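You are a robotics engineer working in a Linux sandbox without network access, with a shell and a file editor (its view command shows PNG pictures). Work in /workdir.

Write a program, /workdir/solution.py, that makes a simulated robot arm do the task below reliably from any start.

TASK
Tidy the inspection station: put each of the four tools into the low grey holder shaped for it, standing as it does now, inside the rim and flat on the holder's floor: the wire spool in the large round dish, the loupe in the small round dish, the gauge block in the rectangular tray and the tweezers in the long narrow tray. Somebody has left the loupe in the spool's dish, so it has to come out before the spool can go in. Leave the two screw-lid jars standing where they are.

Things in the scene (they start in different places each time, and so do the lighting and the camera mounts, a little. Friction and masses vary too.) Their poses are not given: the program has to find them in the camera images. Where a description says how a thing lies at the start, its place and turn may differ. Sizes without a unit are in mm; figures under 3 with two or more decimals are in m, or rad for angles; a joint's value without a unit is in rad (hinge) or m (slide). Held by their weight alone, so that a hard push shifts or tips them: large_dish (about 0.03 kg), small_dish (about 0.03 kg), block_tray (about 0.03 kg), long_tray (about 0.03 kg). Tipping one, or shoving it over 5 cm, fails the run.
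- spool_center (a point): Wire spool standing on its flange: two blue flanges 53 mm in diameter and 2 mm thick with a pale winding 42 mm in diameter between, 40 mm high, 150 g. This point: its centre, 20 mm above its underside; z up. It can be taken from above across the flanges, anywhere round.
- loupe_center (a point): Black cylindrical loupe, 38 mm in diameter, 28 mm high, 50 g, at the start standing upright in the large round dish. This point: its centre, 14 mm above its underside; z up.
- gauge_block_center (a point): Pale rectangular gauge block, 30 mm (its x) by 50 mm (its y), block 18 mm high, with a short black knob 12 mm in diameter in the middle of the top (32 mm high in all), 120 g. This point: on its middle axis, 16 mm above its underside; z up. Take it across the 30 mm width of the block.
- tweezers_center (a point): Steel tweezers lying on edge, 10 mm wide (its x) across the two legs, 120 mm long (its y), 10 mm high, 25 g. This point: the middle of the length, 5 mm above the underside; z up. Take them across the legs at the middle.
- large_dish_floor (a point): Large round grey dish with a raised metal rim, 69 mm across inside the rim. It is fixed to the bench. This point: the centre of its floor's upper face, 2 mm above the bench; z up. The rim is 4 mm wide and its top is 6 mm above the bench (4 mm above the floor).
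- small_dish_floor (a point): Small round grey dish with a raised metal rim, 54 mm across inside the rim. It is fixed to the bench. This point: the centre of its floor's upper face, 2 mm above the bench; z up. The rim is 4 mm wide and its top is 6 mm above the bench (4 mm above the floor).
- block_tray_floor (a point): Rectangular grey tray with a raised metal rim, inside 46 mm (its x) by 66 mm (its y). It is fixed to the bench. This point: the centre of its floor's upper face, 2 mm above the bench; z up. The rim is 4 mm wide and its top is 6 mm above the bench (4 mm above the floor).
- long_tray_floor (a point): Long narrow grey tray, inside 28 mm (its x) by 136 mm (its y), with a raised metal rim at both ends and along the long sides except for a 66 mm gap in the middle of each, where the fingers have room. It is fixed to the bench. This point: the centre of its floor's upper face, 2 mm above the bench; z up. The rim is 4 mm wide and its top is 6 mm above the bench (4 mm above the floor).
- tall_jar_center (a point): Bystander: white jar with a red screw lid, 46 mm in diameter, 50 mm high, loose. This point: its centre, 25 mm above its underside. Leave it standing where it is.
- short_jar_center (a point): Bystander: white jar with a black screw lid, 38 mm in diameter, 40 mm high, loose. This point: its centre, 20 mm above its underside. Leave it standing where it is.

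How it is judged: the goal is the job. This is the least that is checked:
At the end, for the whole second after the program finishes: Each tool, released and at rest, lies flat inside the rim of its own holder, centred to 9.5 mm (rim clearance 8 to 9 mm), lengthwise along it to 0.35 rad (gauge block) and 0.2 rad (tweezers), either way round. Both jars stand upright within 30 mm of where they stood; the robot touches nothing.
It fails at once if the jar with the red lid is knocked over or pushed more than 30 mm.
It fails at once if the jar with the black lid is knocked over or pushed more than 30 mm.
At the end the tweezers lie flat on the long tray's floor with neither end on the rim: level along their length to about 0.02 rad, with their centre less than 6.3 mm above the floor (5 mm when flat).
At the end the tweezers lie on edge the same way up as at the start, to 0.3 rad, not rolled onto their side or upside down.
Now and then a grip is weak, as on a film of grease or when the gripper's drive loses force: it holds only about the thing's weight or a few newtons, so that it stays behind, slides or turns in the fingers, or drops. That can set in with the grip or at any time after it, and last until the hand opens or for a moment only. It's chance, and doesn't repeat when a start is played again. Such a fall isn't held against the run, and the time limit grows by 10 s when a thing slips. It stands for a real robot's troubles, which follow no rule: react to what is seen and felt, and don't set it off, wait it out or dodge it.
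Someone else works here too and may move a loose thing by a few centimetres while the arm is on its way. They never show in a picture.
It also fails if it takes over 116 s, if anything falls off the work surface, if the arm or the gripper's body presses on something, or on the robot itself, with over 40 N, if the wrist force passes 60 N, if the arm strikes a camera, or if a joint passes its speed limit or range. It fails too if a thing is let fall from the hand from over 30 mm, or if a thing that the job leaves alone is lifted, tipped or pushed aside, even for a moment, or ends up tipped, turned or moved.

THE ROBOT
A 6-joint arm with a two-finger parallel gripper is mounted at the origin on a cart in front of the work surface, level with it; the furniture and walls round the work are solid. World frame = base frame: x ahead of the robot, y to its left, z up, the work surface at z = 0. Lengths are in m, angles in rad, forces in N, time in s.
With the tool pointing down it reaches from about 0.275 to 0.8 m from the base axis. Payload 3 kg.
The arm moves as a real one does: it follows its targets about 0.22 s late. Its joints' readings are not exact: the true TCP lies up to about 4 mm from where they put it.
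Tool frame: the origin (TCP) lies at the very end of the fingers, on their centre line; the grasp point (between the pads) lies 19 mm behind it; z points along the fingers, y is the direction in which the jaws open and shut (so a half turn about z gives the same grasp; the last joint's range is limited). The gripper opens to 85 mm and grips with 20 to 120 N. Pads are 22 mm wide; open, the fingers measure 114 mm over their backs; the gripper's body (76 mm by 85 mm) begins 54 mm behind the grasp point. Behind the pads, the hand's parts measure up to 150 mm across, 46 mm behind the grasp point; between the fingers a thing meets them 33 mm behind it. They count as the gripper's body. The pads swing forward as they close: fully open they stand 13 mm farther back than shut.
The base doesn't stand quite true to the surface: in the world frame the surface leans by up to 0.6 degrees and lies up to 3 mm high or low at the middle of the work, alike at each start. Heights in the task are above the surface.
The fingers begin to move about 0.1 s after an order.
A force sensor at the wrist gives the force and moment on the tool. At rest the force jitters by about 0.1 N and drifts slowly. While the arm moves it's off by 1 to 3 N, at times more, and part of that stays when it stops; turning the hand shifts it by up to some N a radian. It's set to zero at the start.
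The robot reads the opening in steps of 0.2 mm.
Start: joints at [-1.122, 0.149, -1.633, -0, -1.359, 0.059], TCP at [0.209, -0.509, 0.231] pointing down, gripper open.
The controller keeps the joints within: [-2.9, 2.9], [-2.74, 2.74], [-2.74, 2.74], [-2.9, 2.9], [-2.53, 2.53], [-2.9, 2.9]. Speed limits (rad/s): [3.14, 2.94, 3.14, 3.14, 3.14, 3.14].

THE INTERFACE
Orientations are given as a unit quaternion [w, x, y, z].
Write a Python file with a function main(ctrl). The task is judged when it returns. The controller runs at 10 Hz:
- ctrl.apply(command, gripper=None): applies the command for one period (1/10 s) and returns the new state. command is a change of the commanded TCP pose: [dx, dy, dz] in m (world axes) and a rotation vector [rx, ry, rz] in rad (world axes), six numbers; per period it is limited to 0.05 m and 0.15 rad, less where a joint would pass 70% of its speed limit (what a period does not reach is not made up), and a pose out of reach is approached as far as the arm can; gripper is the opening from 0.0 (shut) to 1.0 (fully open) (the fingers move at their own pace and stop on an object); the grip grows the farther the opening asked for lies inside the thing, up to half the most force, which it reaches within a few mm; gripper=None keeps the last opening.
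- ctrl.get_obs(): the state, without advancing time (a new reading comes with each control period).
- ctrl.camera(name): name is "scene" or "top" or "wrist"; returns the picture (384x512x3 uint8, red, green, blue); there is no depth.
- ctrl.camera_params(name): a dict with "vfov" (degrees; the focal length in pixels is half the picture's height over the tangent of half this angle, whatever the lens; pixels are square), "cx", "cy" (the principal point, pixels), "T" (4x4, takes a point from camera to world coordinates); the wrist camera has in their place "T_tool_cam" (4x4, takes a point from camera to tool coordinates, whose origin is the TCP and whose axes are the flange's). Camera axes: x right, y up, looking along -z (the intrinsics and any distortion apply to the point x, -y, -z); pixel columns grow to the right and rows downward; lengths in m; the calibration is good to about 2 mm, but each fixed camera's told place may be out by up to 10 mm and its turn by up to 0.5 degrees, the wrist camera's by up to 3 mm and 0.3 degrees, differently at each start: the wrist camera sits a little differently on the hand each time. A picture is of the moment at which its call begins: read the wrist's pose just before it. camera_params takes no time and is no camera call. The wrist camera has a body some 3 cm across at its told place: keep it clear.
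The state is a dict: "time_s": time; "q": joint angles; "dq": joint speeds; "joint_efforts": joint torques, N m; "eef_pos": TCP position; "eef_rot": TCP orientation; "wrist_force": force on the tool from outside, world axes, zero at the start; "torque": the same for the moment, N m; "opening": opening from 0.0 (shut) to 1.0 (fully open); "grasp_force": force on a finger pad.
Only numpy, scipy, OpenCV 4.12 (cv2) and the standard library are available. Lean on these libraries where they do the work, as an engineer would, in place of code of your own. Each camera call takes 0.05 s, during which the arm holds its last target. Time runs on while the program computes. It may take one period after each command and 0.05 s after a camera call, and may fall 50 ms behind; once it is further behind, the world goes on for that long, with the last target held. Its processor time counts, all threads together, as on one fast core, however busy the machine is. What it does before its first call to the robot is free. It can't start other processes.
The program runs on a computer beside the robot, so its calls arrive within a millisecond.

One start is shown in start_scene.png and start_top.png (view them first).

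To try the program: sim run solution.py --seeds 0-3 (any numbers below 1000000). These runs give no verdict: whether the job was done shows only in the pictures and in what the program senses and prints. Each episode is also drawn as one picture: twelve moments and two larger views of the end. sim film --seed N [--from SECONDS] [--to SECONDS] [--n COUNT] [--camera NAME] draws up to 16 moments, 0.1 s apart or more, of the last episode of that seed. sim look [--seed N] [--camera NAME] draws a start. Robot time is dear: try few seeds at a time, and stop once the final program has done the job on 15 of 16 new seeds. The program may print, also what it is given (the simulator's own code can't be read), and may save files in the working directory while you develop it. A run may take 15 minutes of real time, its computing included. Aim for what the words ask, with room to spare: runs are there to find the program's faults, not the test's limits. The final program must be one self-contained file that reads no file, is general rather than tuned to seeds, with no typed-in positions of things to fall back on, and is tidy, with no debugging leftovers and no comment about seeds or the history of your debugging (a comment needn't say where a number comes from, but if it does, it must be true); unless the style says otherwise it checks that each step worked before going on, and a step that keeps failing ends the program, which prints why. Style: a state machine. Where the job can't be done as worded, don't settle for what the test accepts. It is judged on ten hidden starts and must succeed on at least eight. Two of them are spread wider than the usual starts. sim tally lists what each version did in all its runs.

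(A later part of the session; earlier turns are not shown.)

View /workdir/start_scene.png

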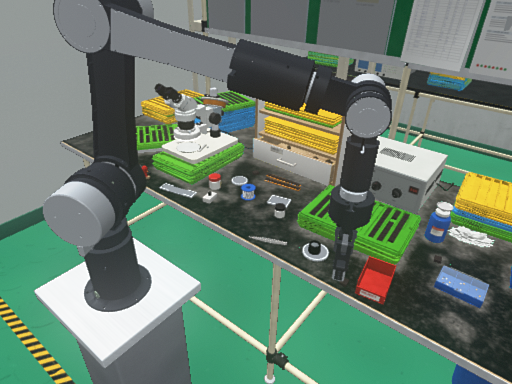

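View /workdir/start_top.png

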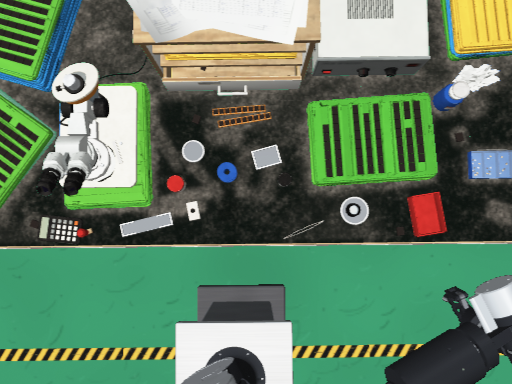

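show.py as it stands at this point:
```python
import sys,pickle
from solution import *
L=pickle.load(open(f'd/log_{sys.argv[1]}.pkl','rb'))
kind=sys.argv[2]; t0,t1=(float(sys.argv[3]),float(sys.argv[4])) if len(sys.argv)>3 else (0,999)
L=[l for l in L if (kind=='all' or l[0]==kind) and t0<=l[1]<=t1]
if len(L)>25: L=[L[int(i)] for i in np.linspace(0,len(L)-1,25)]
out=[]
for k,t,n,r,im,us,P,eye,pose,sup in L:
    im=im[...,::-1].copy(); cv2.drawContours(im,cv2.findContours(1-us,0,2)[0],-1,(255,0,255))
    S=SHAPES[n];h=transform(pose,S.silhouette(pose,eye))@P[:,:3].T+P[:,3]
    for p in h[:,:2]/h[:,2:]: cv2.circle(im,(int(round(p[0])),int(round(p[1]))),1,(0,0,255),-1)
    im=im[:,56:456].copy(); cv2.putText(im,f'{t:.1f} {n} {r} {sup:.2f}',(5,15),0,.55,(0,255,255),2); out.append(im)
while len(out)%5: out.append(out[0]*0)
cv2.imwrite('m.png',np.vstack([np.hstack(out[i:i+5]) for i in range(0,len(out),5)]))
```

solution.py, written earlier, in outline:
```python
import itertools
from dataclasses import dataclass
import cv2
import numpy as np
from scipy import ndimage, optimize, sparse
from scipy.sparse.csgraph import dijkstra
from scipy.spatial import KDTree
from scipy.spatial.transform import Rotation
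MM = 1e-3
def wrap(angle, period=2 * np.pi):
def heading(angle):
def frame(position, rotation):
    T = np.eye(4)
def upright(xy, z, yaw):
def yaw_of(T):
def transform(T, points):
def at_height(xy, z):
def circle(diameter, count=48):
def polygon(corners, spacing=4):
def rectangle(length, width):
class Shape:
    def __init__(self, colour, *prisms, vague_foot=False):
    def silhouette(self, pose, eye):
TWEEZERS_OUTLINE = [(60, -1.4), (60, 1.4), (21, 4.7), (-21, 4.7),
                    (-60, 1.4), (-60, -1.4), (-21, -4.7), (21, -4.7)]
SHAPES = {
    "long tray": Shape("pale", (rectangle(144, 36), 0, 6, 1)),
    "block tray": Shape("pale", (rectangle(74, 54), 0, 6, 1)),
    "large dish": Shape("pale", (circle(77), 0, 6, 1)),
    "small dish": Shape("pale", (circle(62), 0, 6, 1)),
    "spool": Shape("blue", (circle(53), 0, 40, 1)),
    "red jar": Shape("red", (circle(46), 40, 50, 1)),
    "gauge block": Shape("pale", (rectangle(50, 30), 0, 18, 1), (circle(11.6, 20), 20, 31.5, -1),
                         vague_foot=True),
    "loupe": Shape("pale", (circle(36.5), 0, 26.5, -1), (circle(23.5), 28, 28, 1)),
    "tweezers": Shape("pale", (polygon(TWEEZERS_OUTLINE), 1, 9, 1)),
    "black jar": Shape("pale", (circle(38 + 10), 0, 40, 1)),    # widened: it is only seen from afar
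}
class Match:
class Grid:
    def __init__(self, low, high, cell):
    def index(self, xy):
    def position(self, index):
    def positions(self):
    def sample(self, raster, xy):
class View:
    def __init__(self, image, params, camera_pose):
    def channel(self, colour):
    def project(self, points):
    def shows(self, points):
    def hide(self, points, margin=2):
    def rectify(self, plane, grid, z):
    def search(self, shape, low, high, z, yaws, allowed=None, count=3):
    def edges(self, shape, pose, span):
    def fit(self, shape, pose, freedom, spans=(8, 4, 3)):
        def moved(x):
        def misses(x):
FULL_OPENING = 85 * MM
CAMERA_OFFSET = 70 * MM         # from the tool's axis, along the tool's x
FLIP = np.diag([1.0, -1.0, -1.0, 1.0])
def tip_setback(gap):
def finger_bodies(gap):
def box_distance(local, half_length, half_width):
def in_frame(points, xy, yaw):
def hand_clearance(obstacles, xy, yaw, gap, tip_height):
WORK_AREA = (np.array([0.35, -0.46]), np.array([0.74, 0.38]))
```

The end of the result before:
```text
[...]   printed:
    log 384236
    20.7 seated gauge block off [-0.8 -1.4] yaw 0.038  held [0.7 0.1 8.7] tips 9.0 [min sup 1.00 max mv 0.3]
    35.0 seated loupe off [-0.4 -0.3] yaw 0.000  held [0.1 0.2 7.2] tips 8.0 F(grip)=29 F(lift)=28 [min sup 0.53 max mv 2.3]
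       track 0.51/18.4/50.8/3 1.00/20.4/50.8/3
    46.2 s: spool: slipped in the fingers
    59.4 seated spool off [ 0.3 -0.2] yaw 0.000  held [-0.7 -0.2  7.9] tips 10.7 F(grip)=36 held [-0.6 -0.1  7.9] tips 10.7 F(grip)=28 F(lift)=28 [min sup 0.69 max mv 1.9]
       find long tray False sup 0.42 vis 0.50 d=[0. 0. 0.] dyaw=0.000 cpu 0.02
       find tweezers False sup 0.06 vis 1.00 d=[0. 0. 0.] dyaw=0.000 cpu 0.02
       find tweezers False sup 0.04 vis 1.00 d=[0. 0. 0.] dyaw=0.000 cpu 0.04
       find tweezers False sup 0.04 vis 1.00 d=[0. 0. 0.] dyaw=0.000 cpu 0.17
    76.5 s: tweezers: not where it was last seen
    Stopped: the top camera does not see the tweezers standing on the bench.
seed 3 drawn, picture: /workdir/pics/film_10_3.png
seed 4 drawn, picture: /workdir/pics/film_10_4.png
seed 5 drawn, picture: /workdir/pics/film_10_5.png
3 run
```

```bash
cd /workdir; python3 show.py 409578 all 38 80; cp m.png m2.png; python3 - <<'E'
import pickle
from solution import *
out=[]
for tag,ts in ((396667,(54.2,61)),(411450,(56,64.9)),(384236,(66,76))):
    L=[l for l in pickle.load(open(f'd/log_{tag}.pkl','rb')) if ts[0]<=l[1]<=ts[1]]
    U={}
    for l in L: U[l[1]]=l
    for l in list(U.values())[-4:]: out.append(l[4][:,106:406,::-1])
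    while len(out)%4: out.append(out[0]*0)
cv2.imwrite('m.png',cv2.resize(np.vstack([np.hstack(out[i:i+4]) for i in range(0,len(out),4)]),None,fx=1.5,fy=1.5))
E
```

View /workdir/m.png

View /workdir/m2.png

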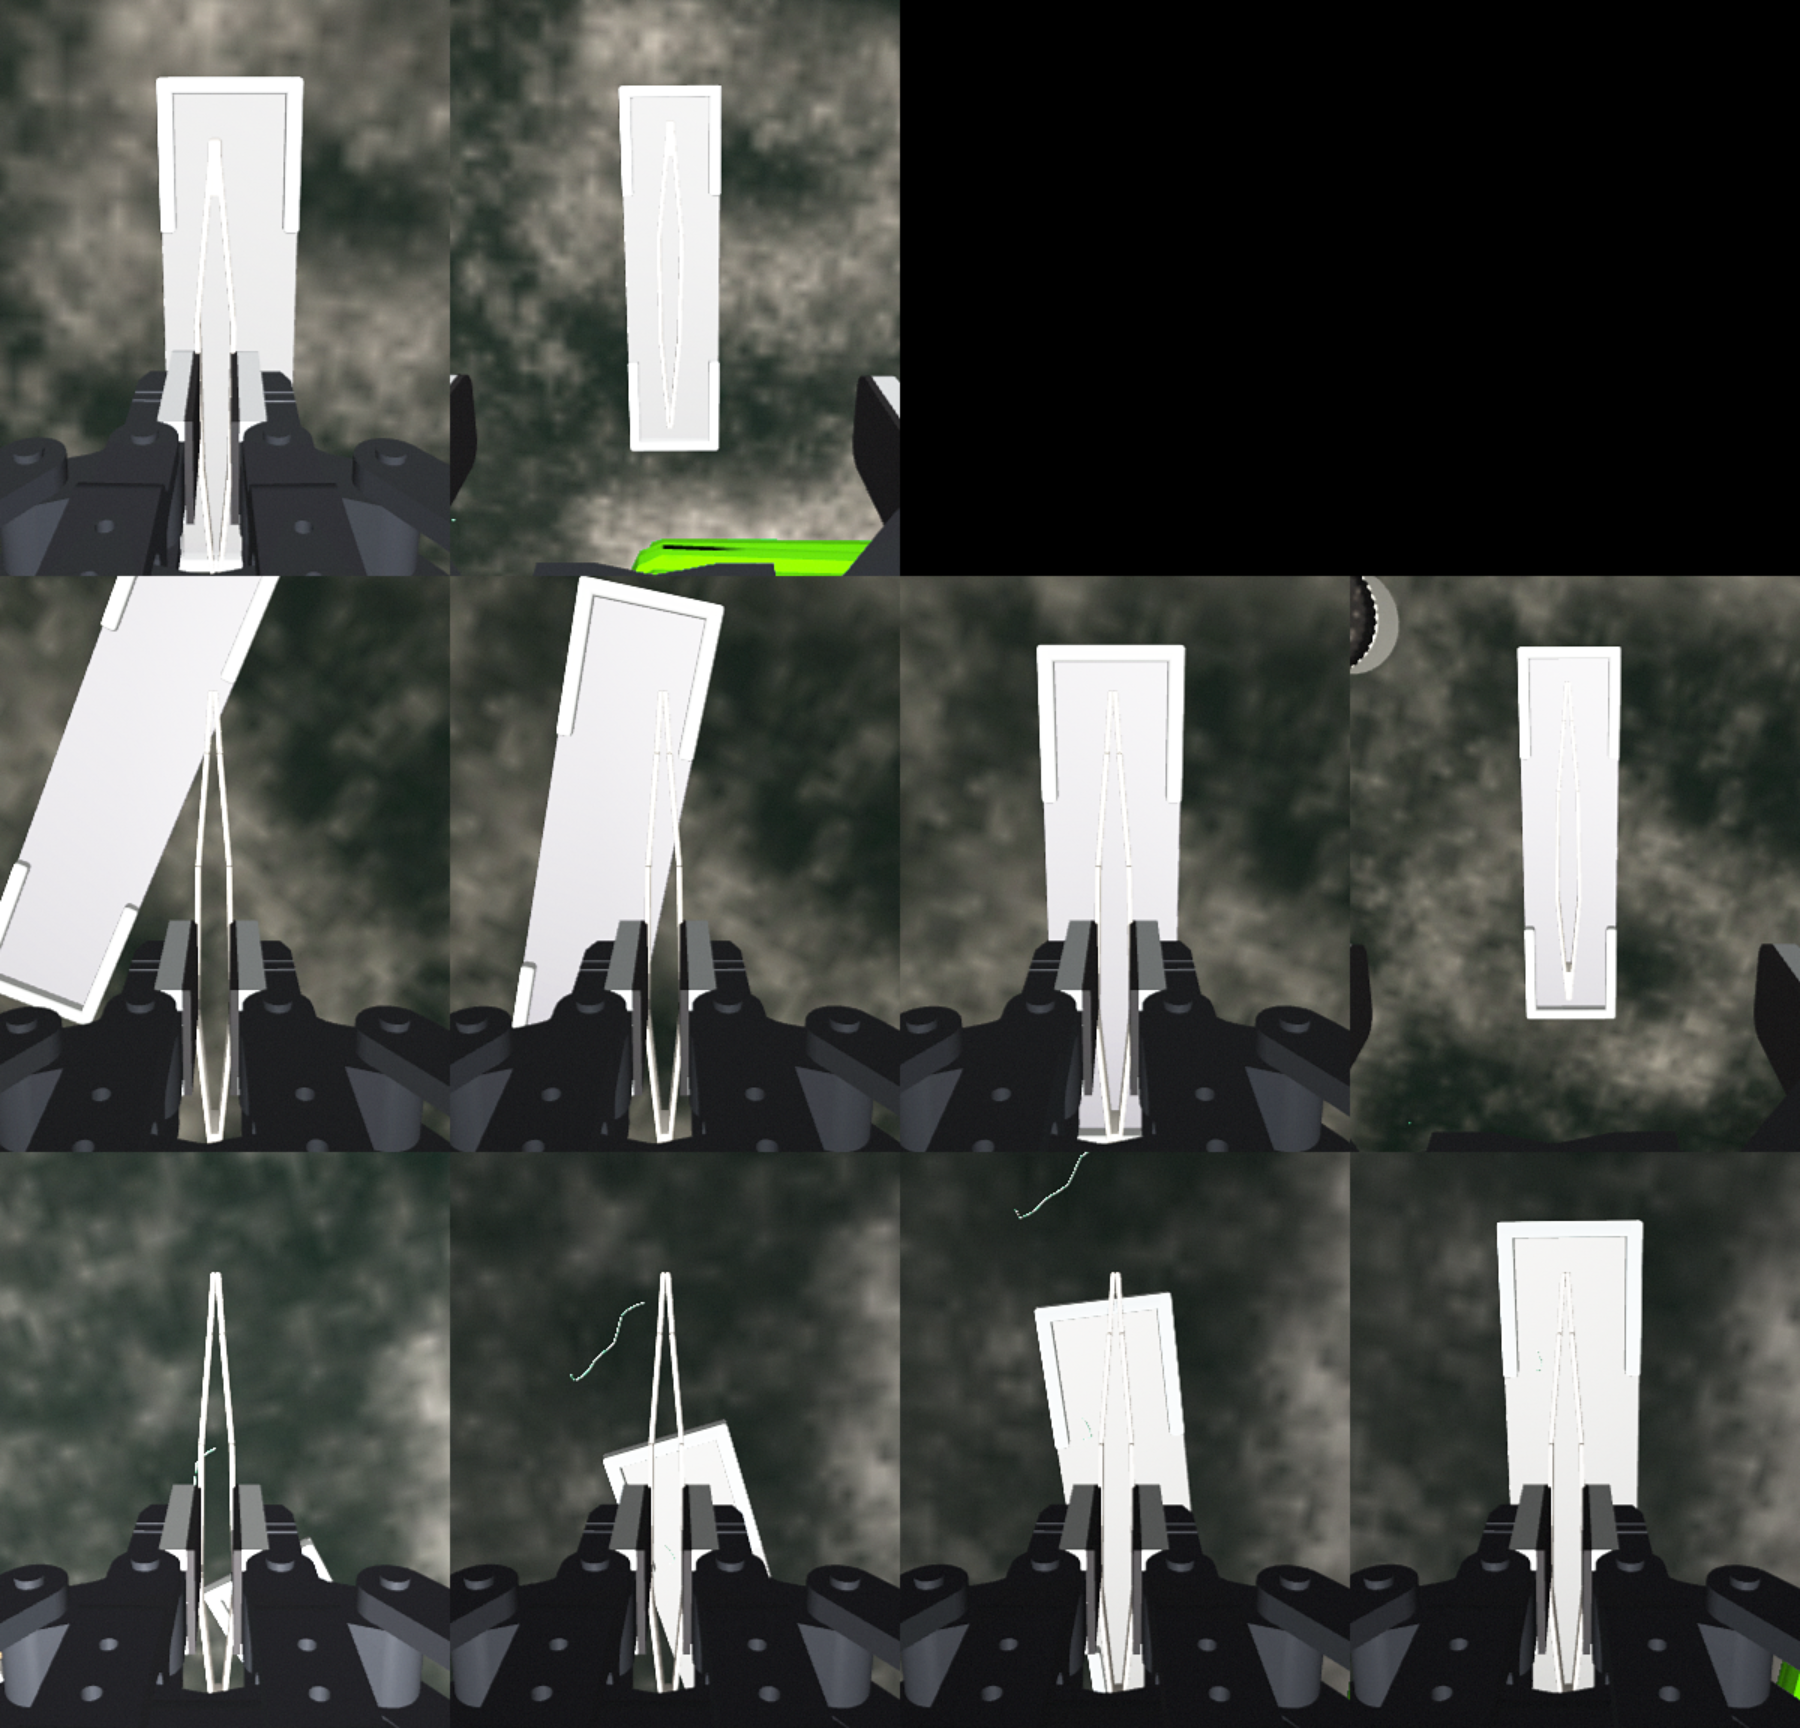

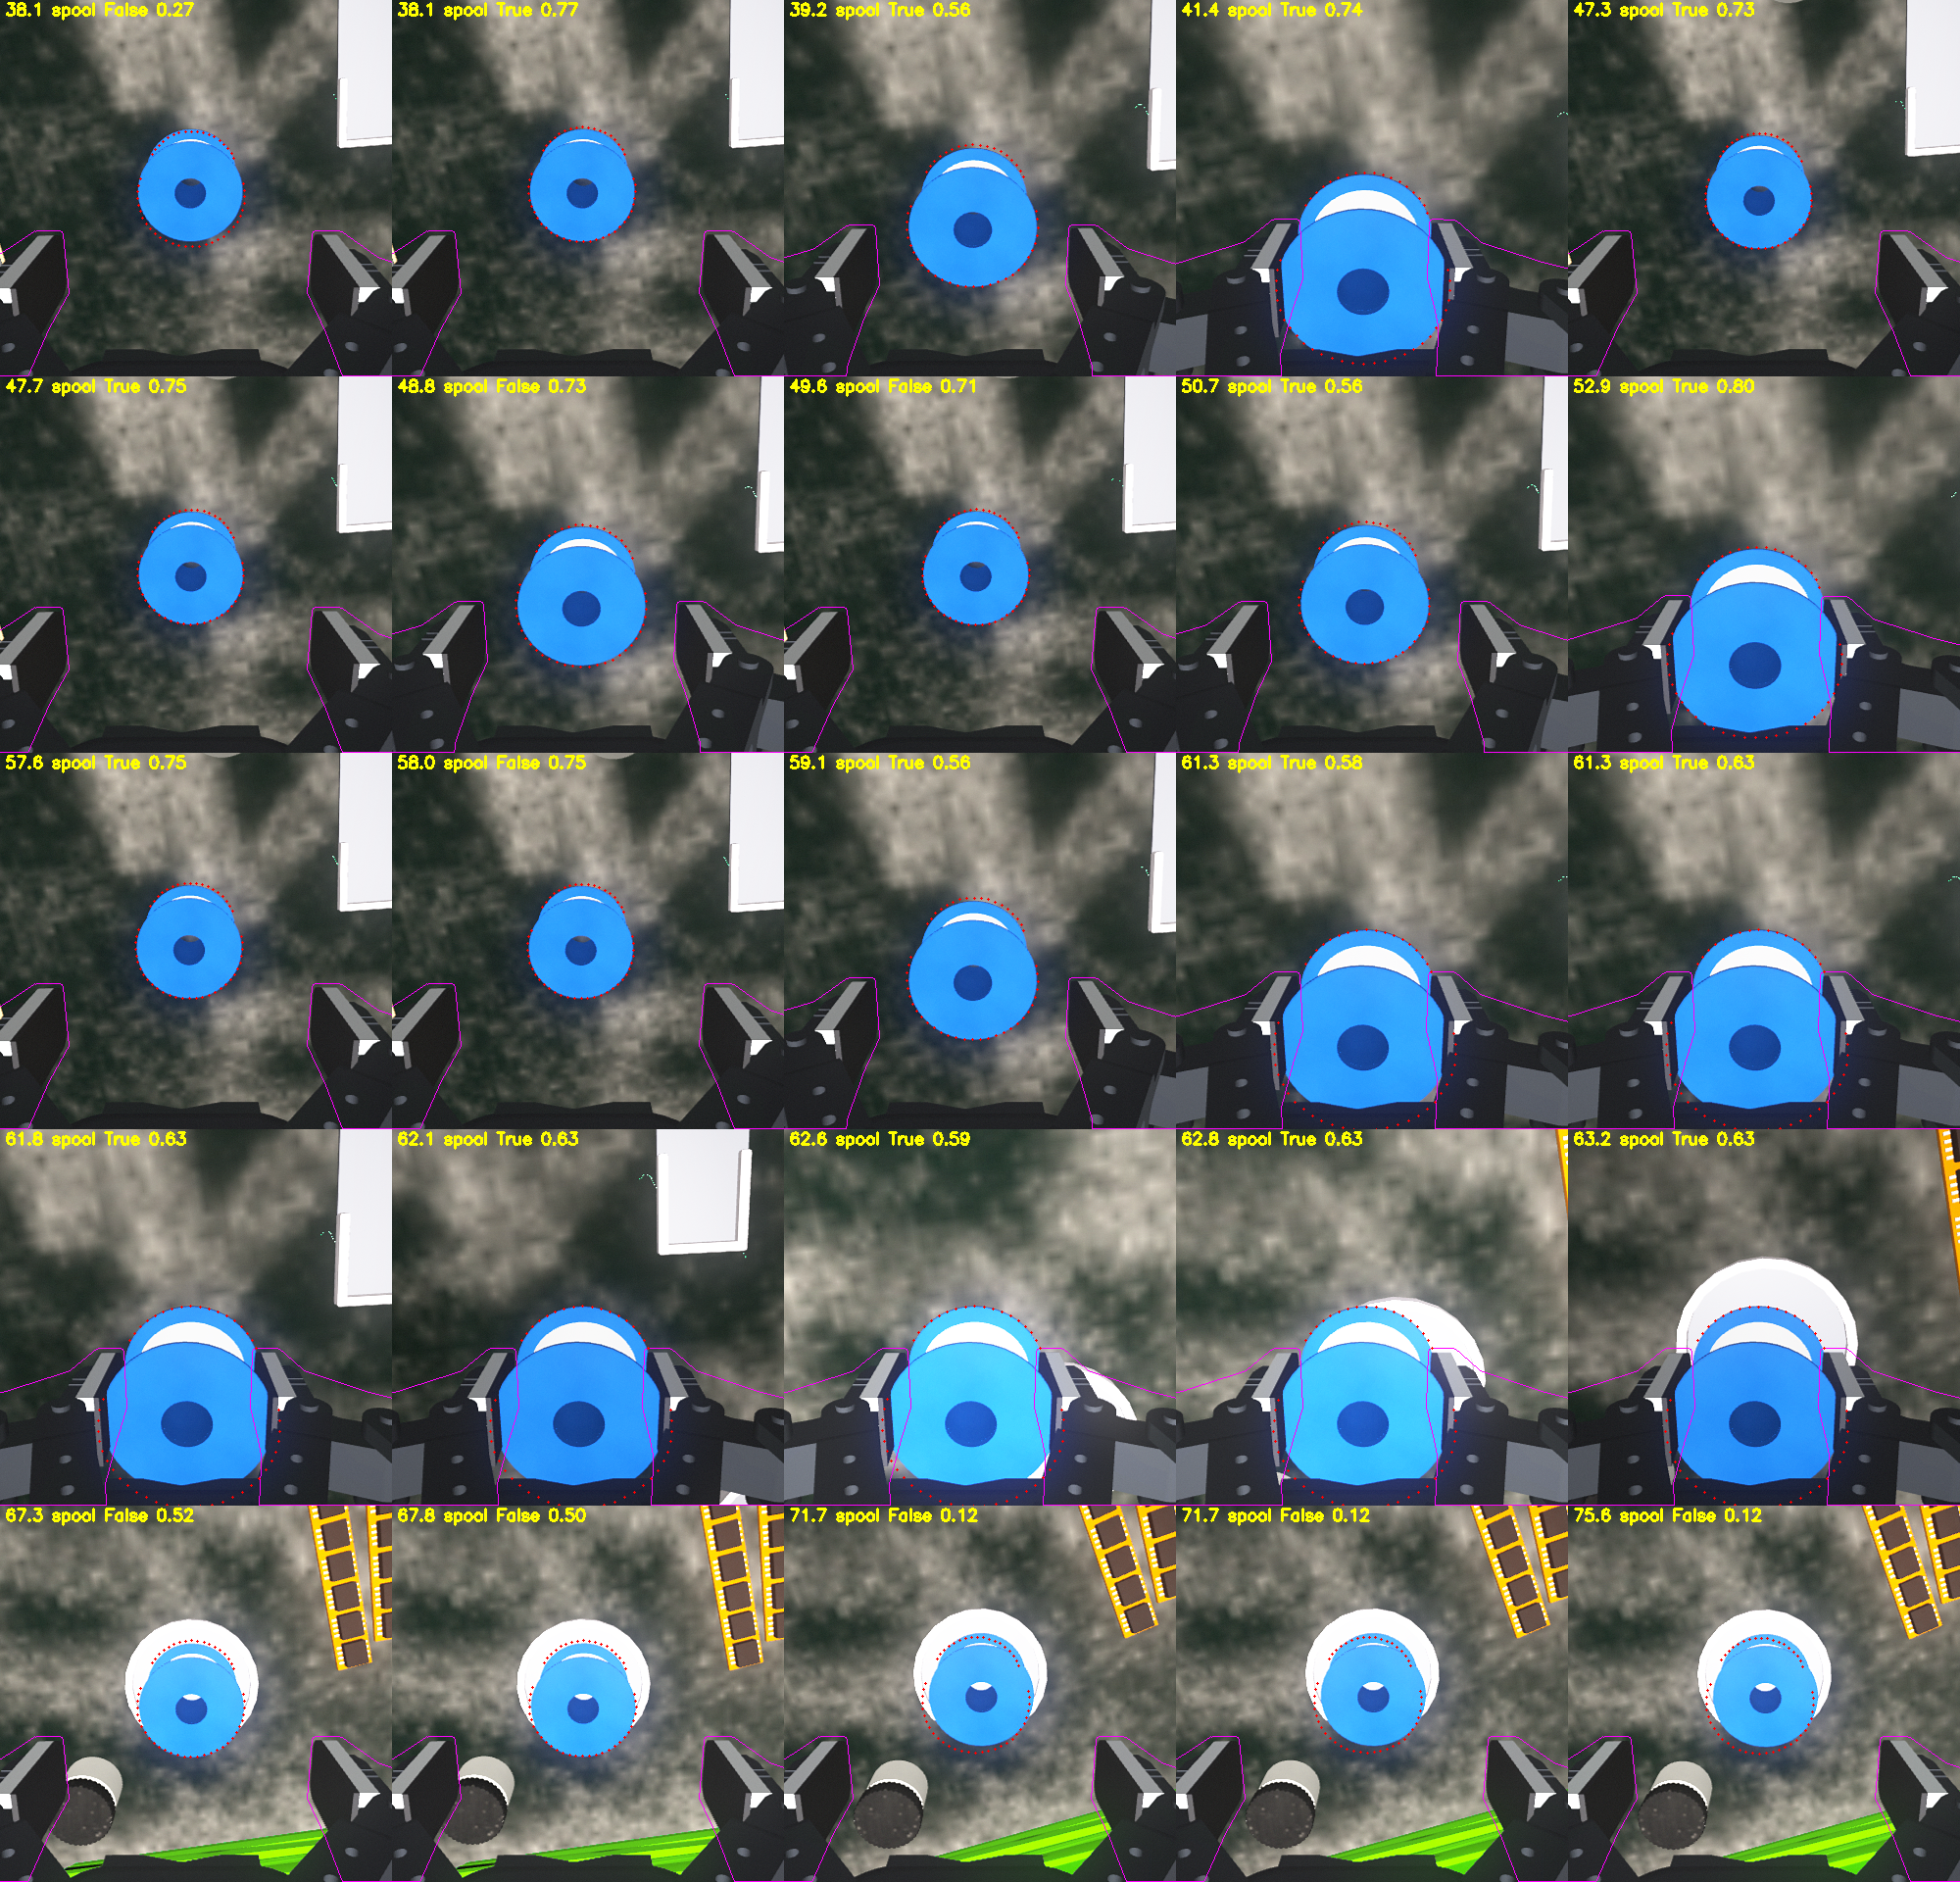

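```bash
cd /workdir; cat > t4.py <<'E'
import pickle,glob
from solution import *
np.set_printoptions(precision=1,suppress=True,linewidth=200)
def V(l):
    k,t,n,r,im,us,P,eye,pose,sup=l
    v=View.__new__(View);v.image=im;v.P=P;v.eye=eye;v.usable=us.copy();v.channels={};v.focal=425.7;return v
if __name__=='__main__':
  for f in sorted(glob.glob('d/log_*')):
    print(f)
    for l in pickle.load(open(f,'rb')):
        if l[0]!='find' or l[2]=='tweezers':continue
        v=V(l);m=v.fit(SHAPES[l[2]],l[8],[.005,.005,.02,0,0,0],(8,4,3,3))
        if m.visible>.8 and m.support>.85: print(f'{l[2][:7]}@{(l[7][2]-l[8][2,3])*1e3:.0f}:{(m.pose-l[8])[2,3]*1e3:.1f}',end='  ')
    print()
E
python3 t4.py
cat > p3.py <<'E'
import pickle
def main(ctrl):
    c=ctrl.camera_params('wrist')
    pickle.dump(('wrist',ctrl.get_obs(),c,ctrl.camera('wrist')),open(f"d/w_{int(ctrl.camera_params('top')['T'][0][3]*1e6)}.pkl",'wb'))
    print(c['vfov'],c['cx'],c['cy'],c['T_tool_cam'][:3,3])
E
sim run p3.py --seeds 0-11 | grep -v 'peaks\|printed\|^seed'
```

```text
d/log_250928.pkl
block t@423:-6.9  large d@423:-0.0  spool@423:-4.1  red jar@423:-8.5  gauge b@238:-4.1  gauge b@189:-4.5  gauge b@235:-4.5  block t@237:-1.9  loupe@236:-1.6  loupe@185:-3.3  loupe@235:-1.7  small d@237:0.9  spool@238:-1.6  spool@197:-0.9  spool@237:-0.8  spool@238:-0.9  spool@197:-0.9  spool@235:-2.3  long tr@237:-1.3  
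d/log_384236.pkl
block t@423:-7.0  small d@423:0.2  spool@423:-5.5  red jar@423:-15.1  gauge b@239:-6.2  gauge b@189:-5.9  block t@237:-4.1  loupe@237:-3.0  loupe@185:-3.8  loupe@235:-3.0  small d@237:0.1  spool@238:-1.9  spool@197:-1.7  spool@237:-1.8  spool@238:-1.9  spool@197:-1.8  spool@235:-3.5  
d/log_396667.pkl
large d@423:-2.3  long tr@423:-4.6  spool@423:-5.0  gauge b@239:-4.7  gauge b@189:-4.8  gauge b@235:-6.6  block t@237:-2.8  loupe@236:-2.5  loupe@185:-4.0  loupe@235:-2.6  small d@237:0.3  spool@239:-1.7  spool@197:-1.8  spool@235:-2.8  
d/log_409578.pkl
long tr@423:-6.5  spool@423:-6.2  red jar@423:-10.9  gauge b@239:-6.7  gauge b@189:-6.4  block t@237:-4.4  loupe@237:-4.3  loupe@185:-6.0  loupe@235:-4.8  small d@237:-2.0  spool@236:-5.3  spool@238:-3.7  spool@197:-3.8  spool@237:-3.9  spool@238:-3.8  spool@238:-3.8  spool@197:-3.9  spool@236:-3.7  spool@236:-3.7  spool@197:-3.9  spool@237:-3.7  spool@238:-3.6  spool@238:-3.6  spool@197:-3.7  spool@235:-4.5  spool@236:-4.5  spool@236:-4.5  spool@236:-4.7  spool@236:-4.7  spool@236:-4.8  spool@236:-4.8  
d/log_411450.pkl
large d@423:2.5  long tr@423:-3.9  gauge b@423:-4.1  red jar@423:-8.5  gauge b@239:-3.2  gauge b@189:-3.6  gauge b@235:-6.2  block t@237:-1.1  loupe@236:-1.3  loupe@185:-2.1  loupe@235:-1.4  small d@237:1.8  spool@241:-1.4  spool@236:-1.5  spool@197:-1.1  spool@235:-1.1  
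    48.5538675106152 256.71489066313194 178.63409884973564 [ 0.06666998  0.00241422 -0.14201721]
    48.5538675106152 256.71489066313194 178.63409884973564 [ 0.06667021  0.00241246 -0.14201961]
    48.5538675106152 256.71489066313194 178.63409884973564 [ 0.06666641  0.00241159 -0.14202299]
    48.5538675106152 256.71489066313194 178.63409884973564 [ 0.06666918  0.00241354 -0.14201863]
    48.5538675106152 256.71489066313194 178.63409884973564 [ 0.06667143  0.00241195 -0.14201966]
    48.5538675106152 256.71489066313194 178.63409884973564 [ 0.06666622  0.00241277 -0.14202139]
    48.5538675106152 256.71489066313194 178.63409884973564 [ 0.06667022  0.00241278 -0.14201913]
    48.5538675106152 256.71489066313194 178.63409884973564 [ 0.06667255  0.00241069 -0.14202084]
    48.5538675106152 256.71489066313194 178.63409884973564 [ 0.06666674  0.00241152 -0.14202289]
    48.5538675106152 256.71489066313194 178.63409884973564 [ 0.06666659  0.00241166 -0.14202277]
    48.5538675106152 256.71489066313194 178.63409884973564 [ 0.0666693   0.00241331 -0.14201889]
    48.5538675106152 256.71489066313194 178.63409884973564 [ 0.06666854  0.00240986 -0.14202428]
12 run
```

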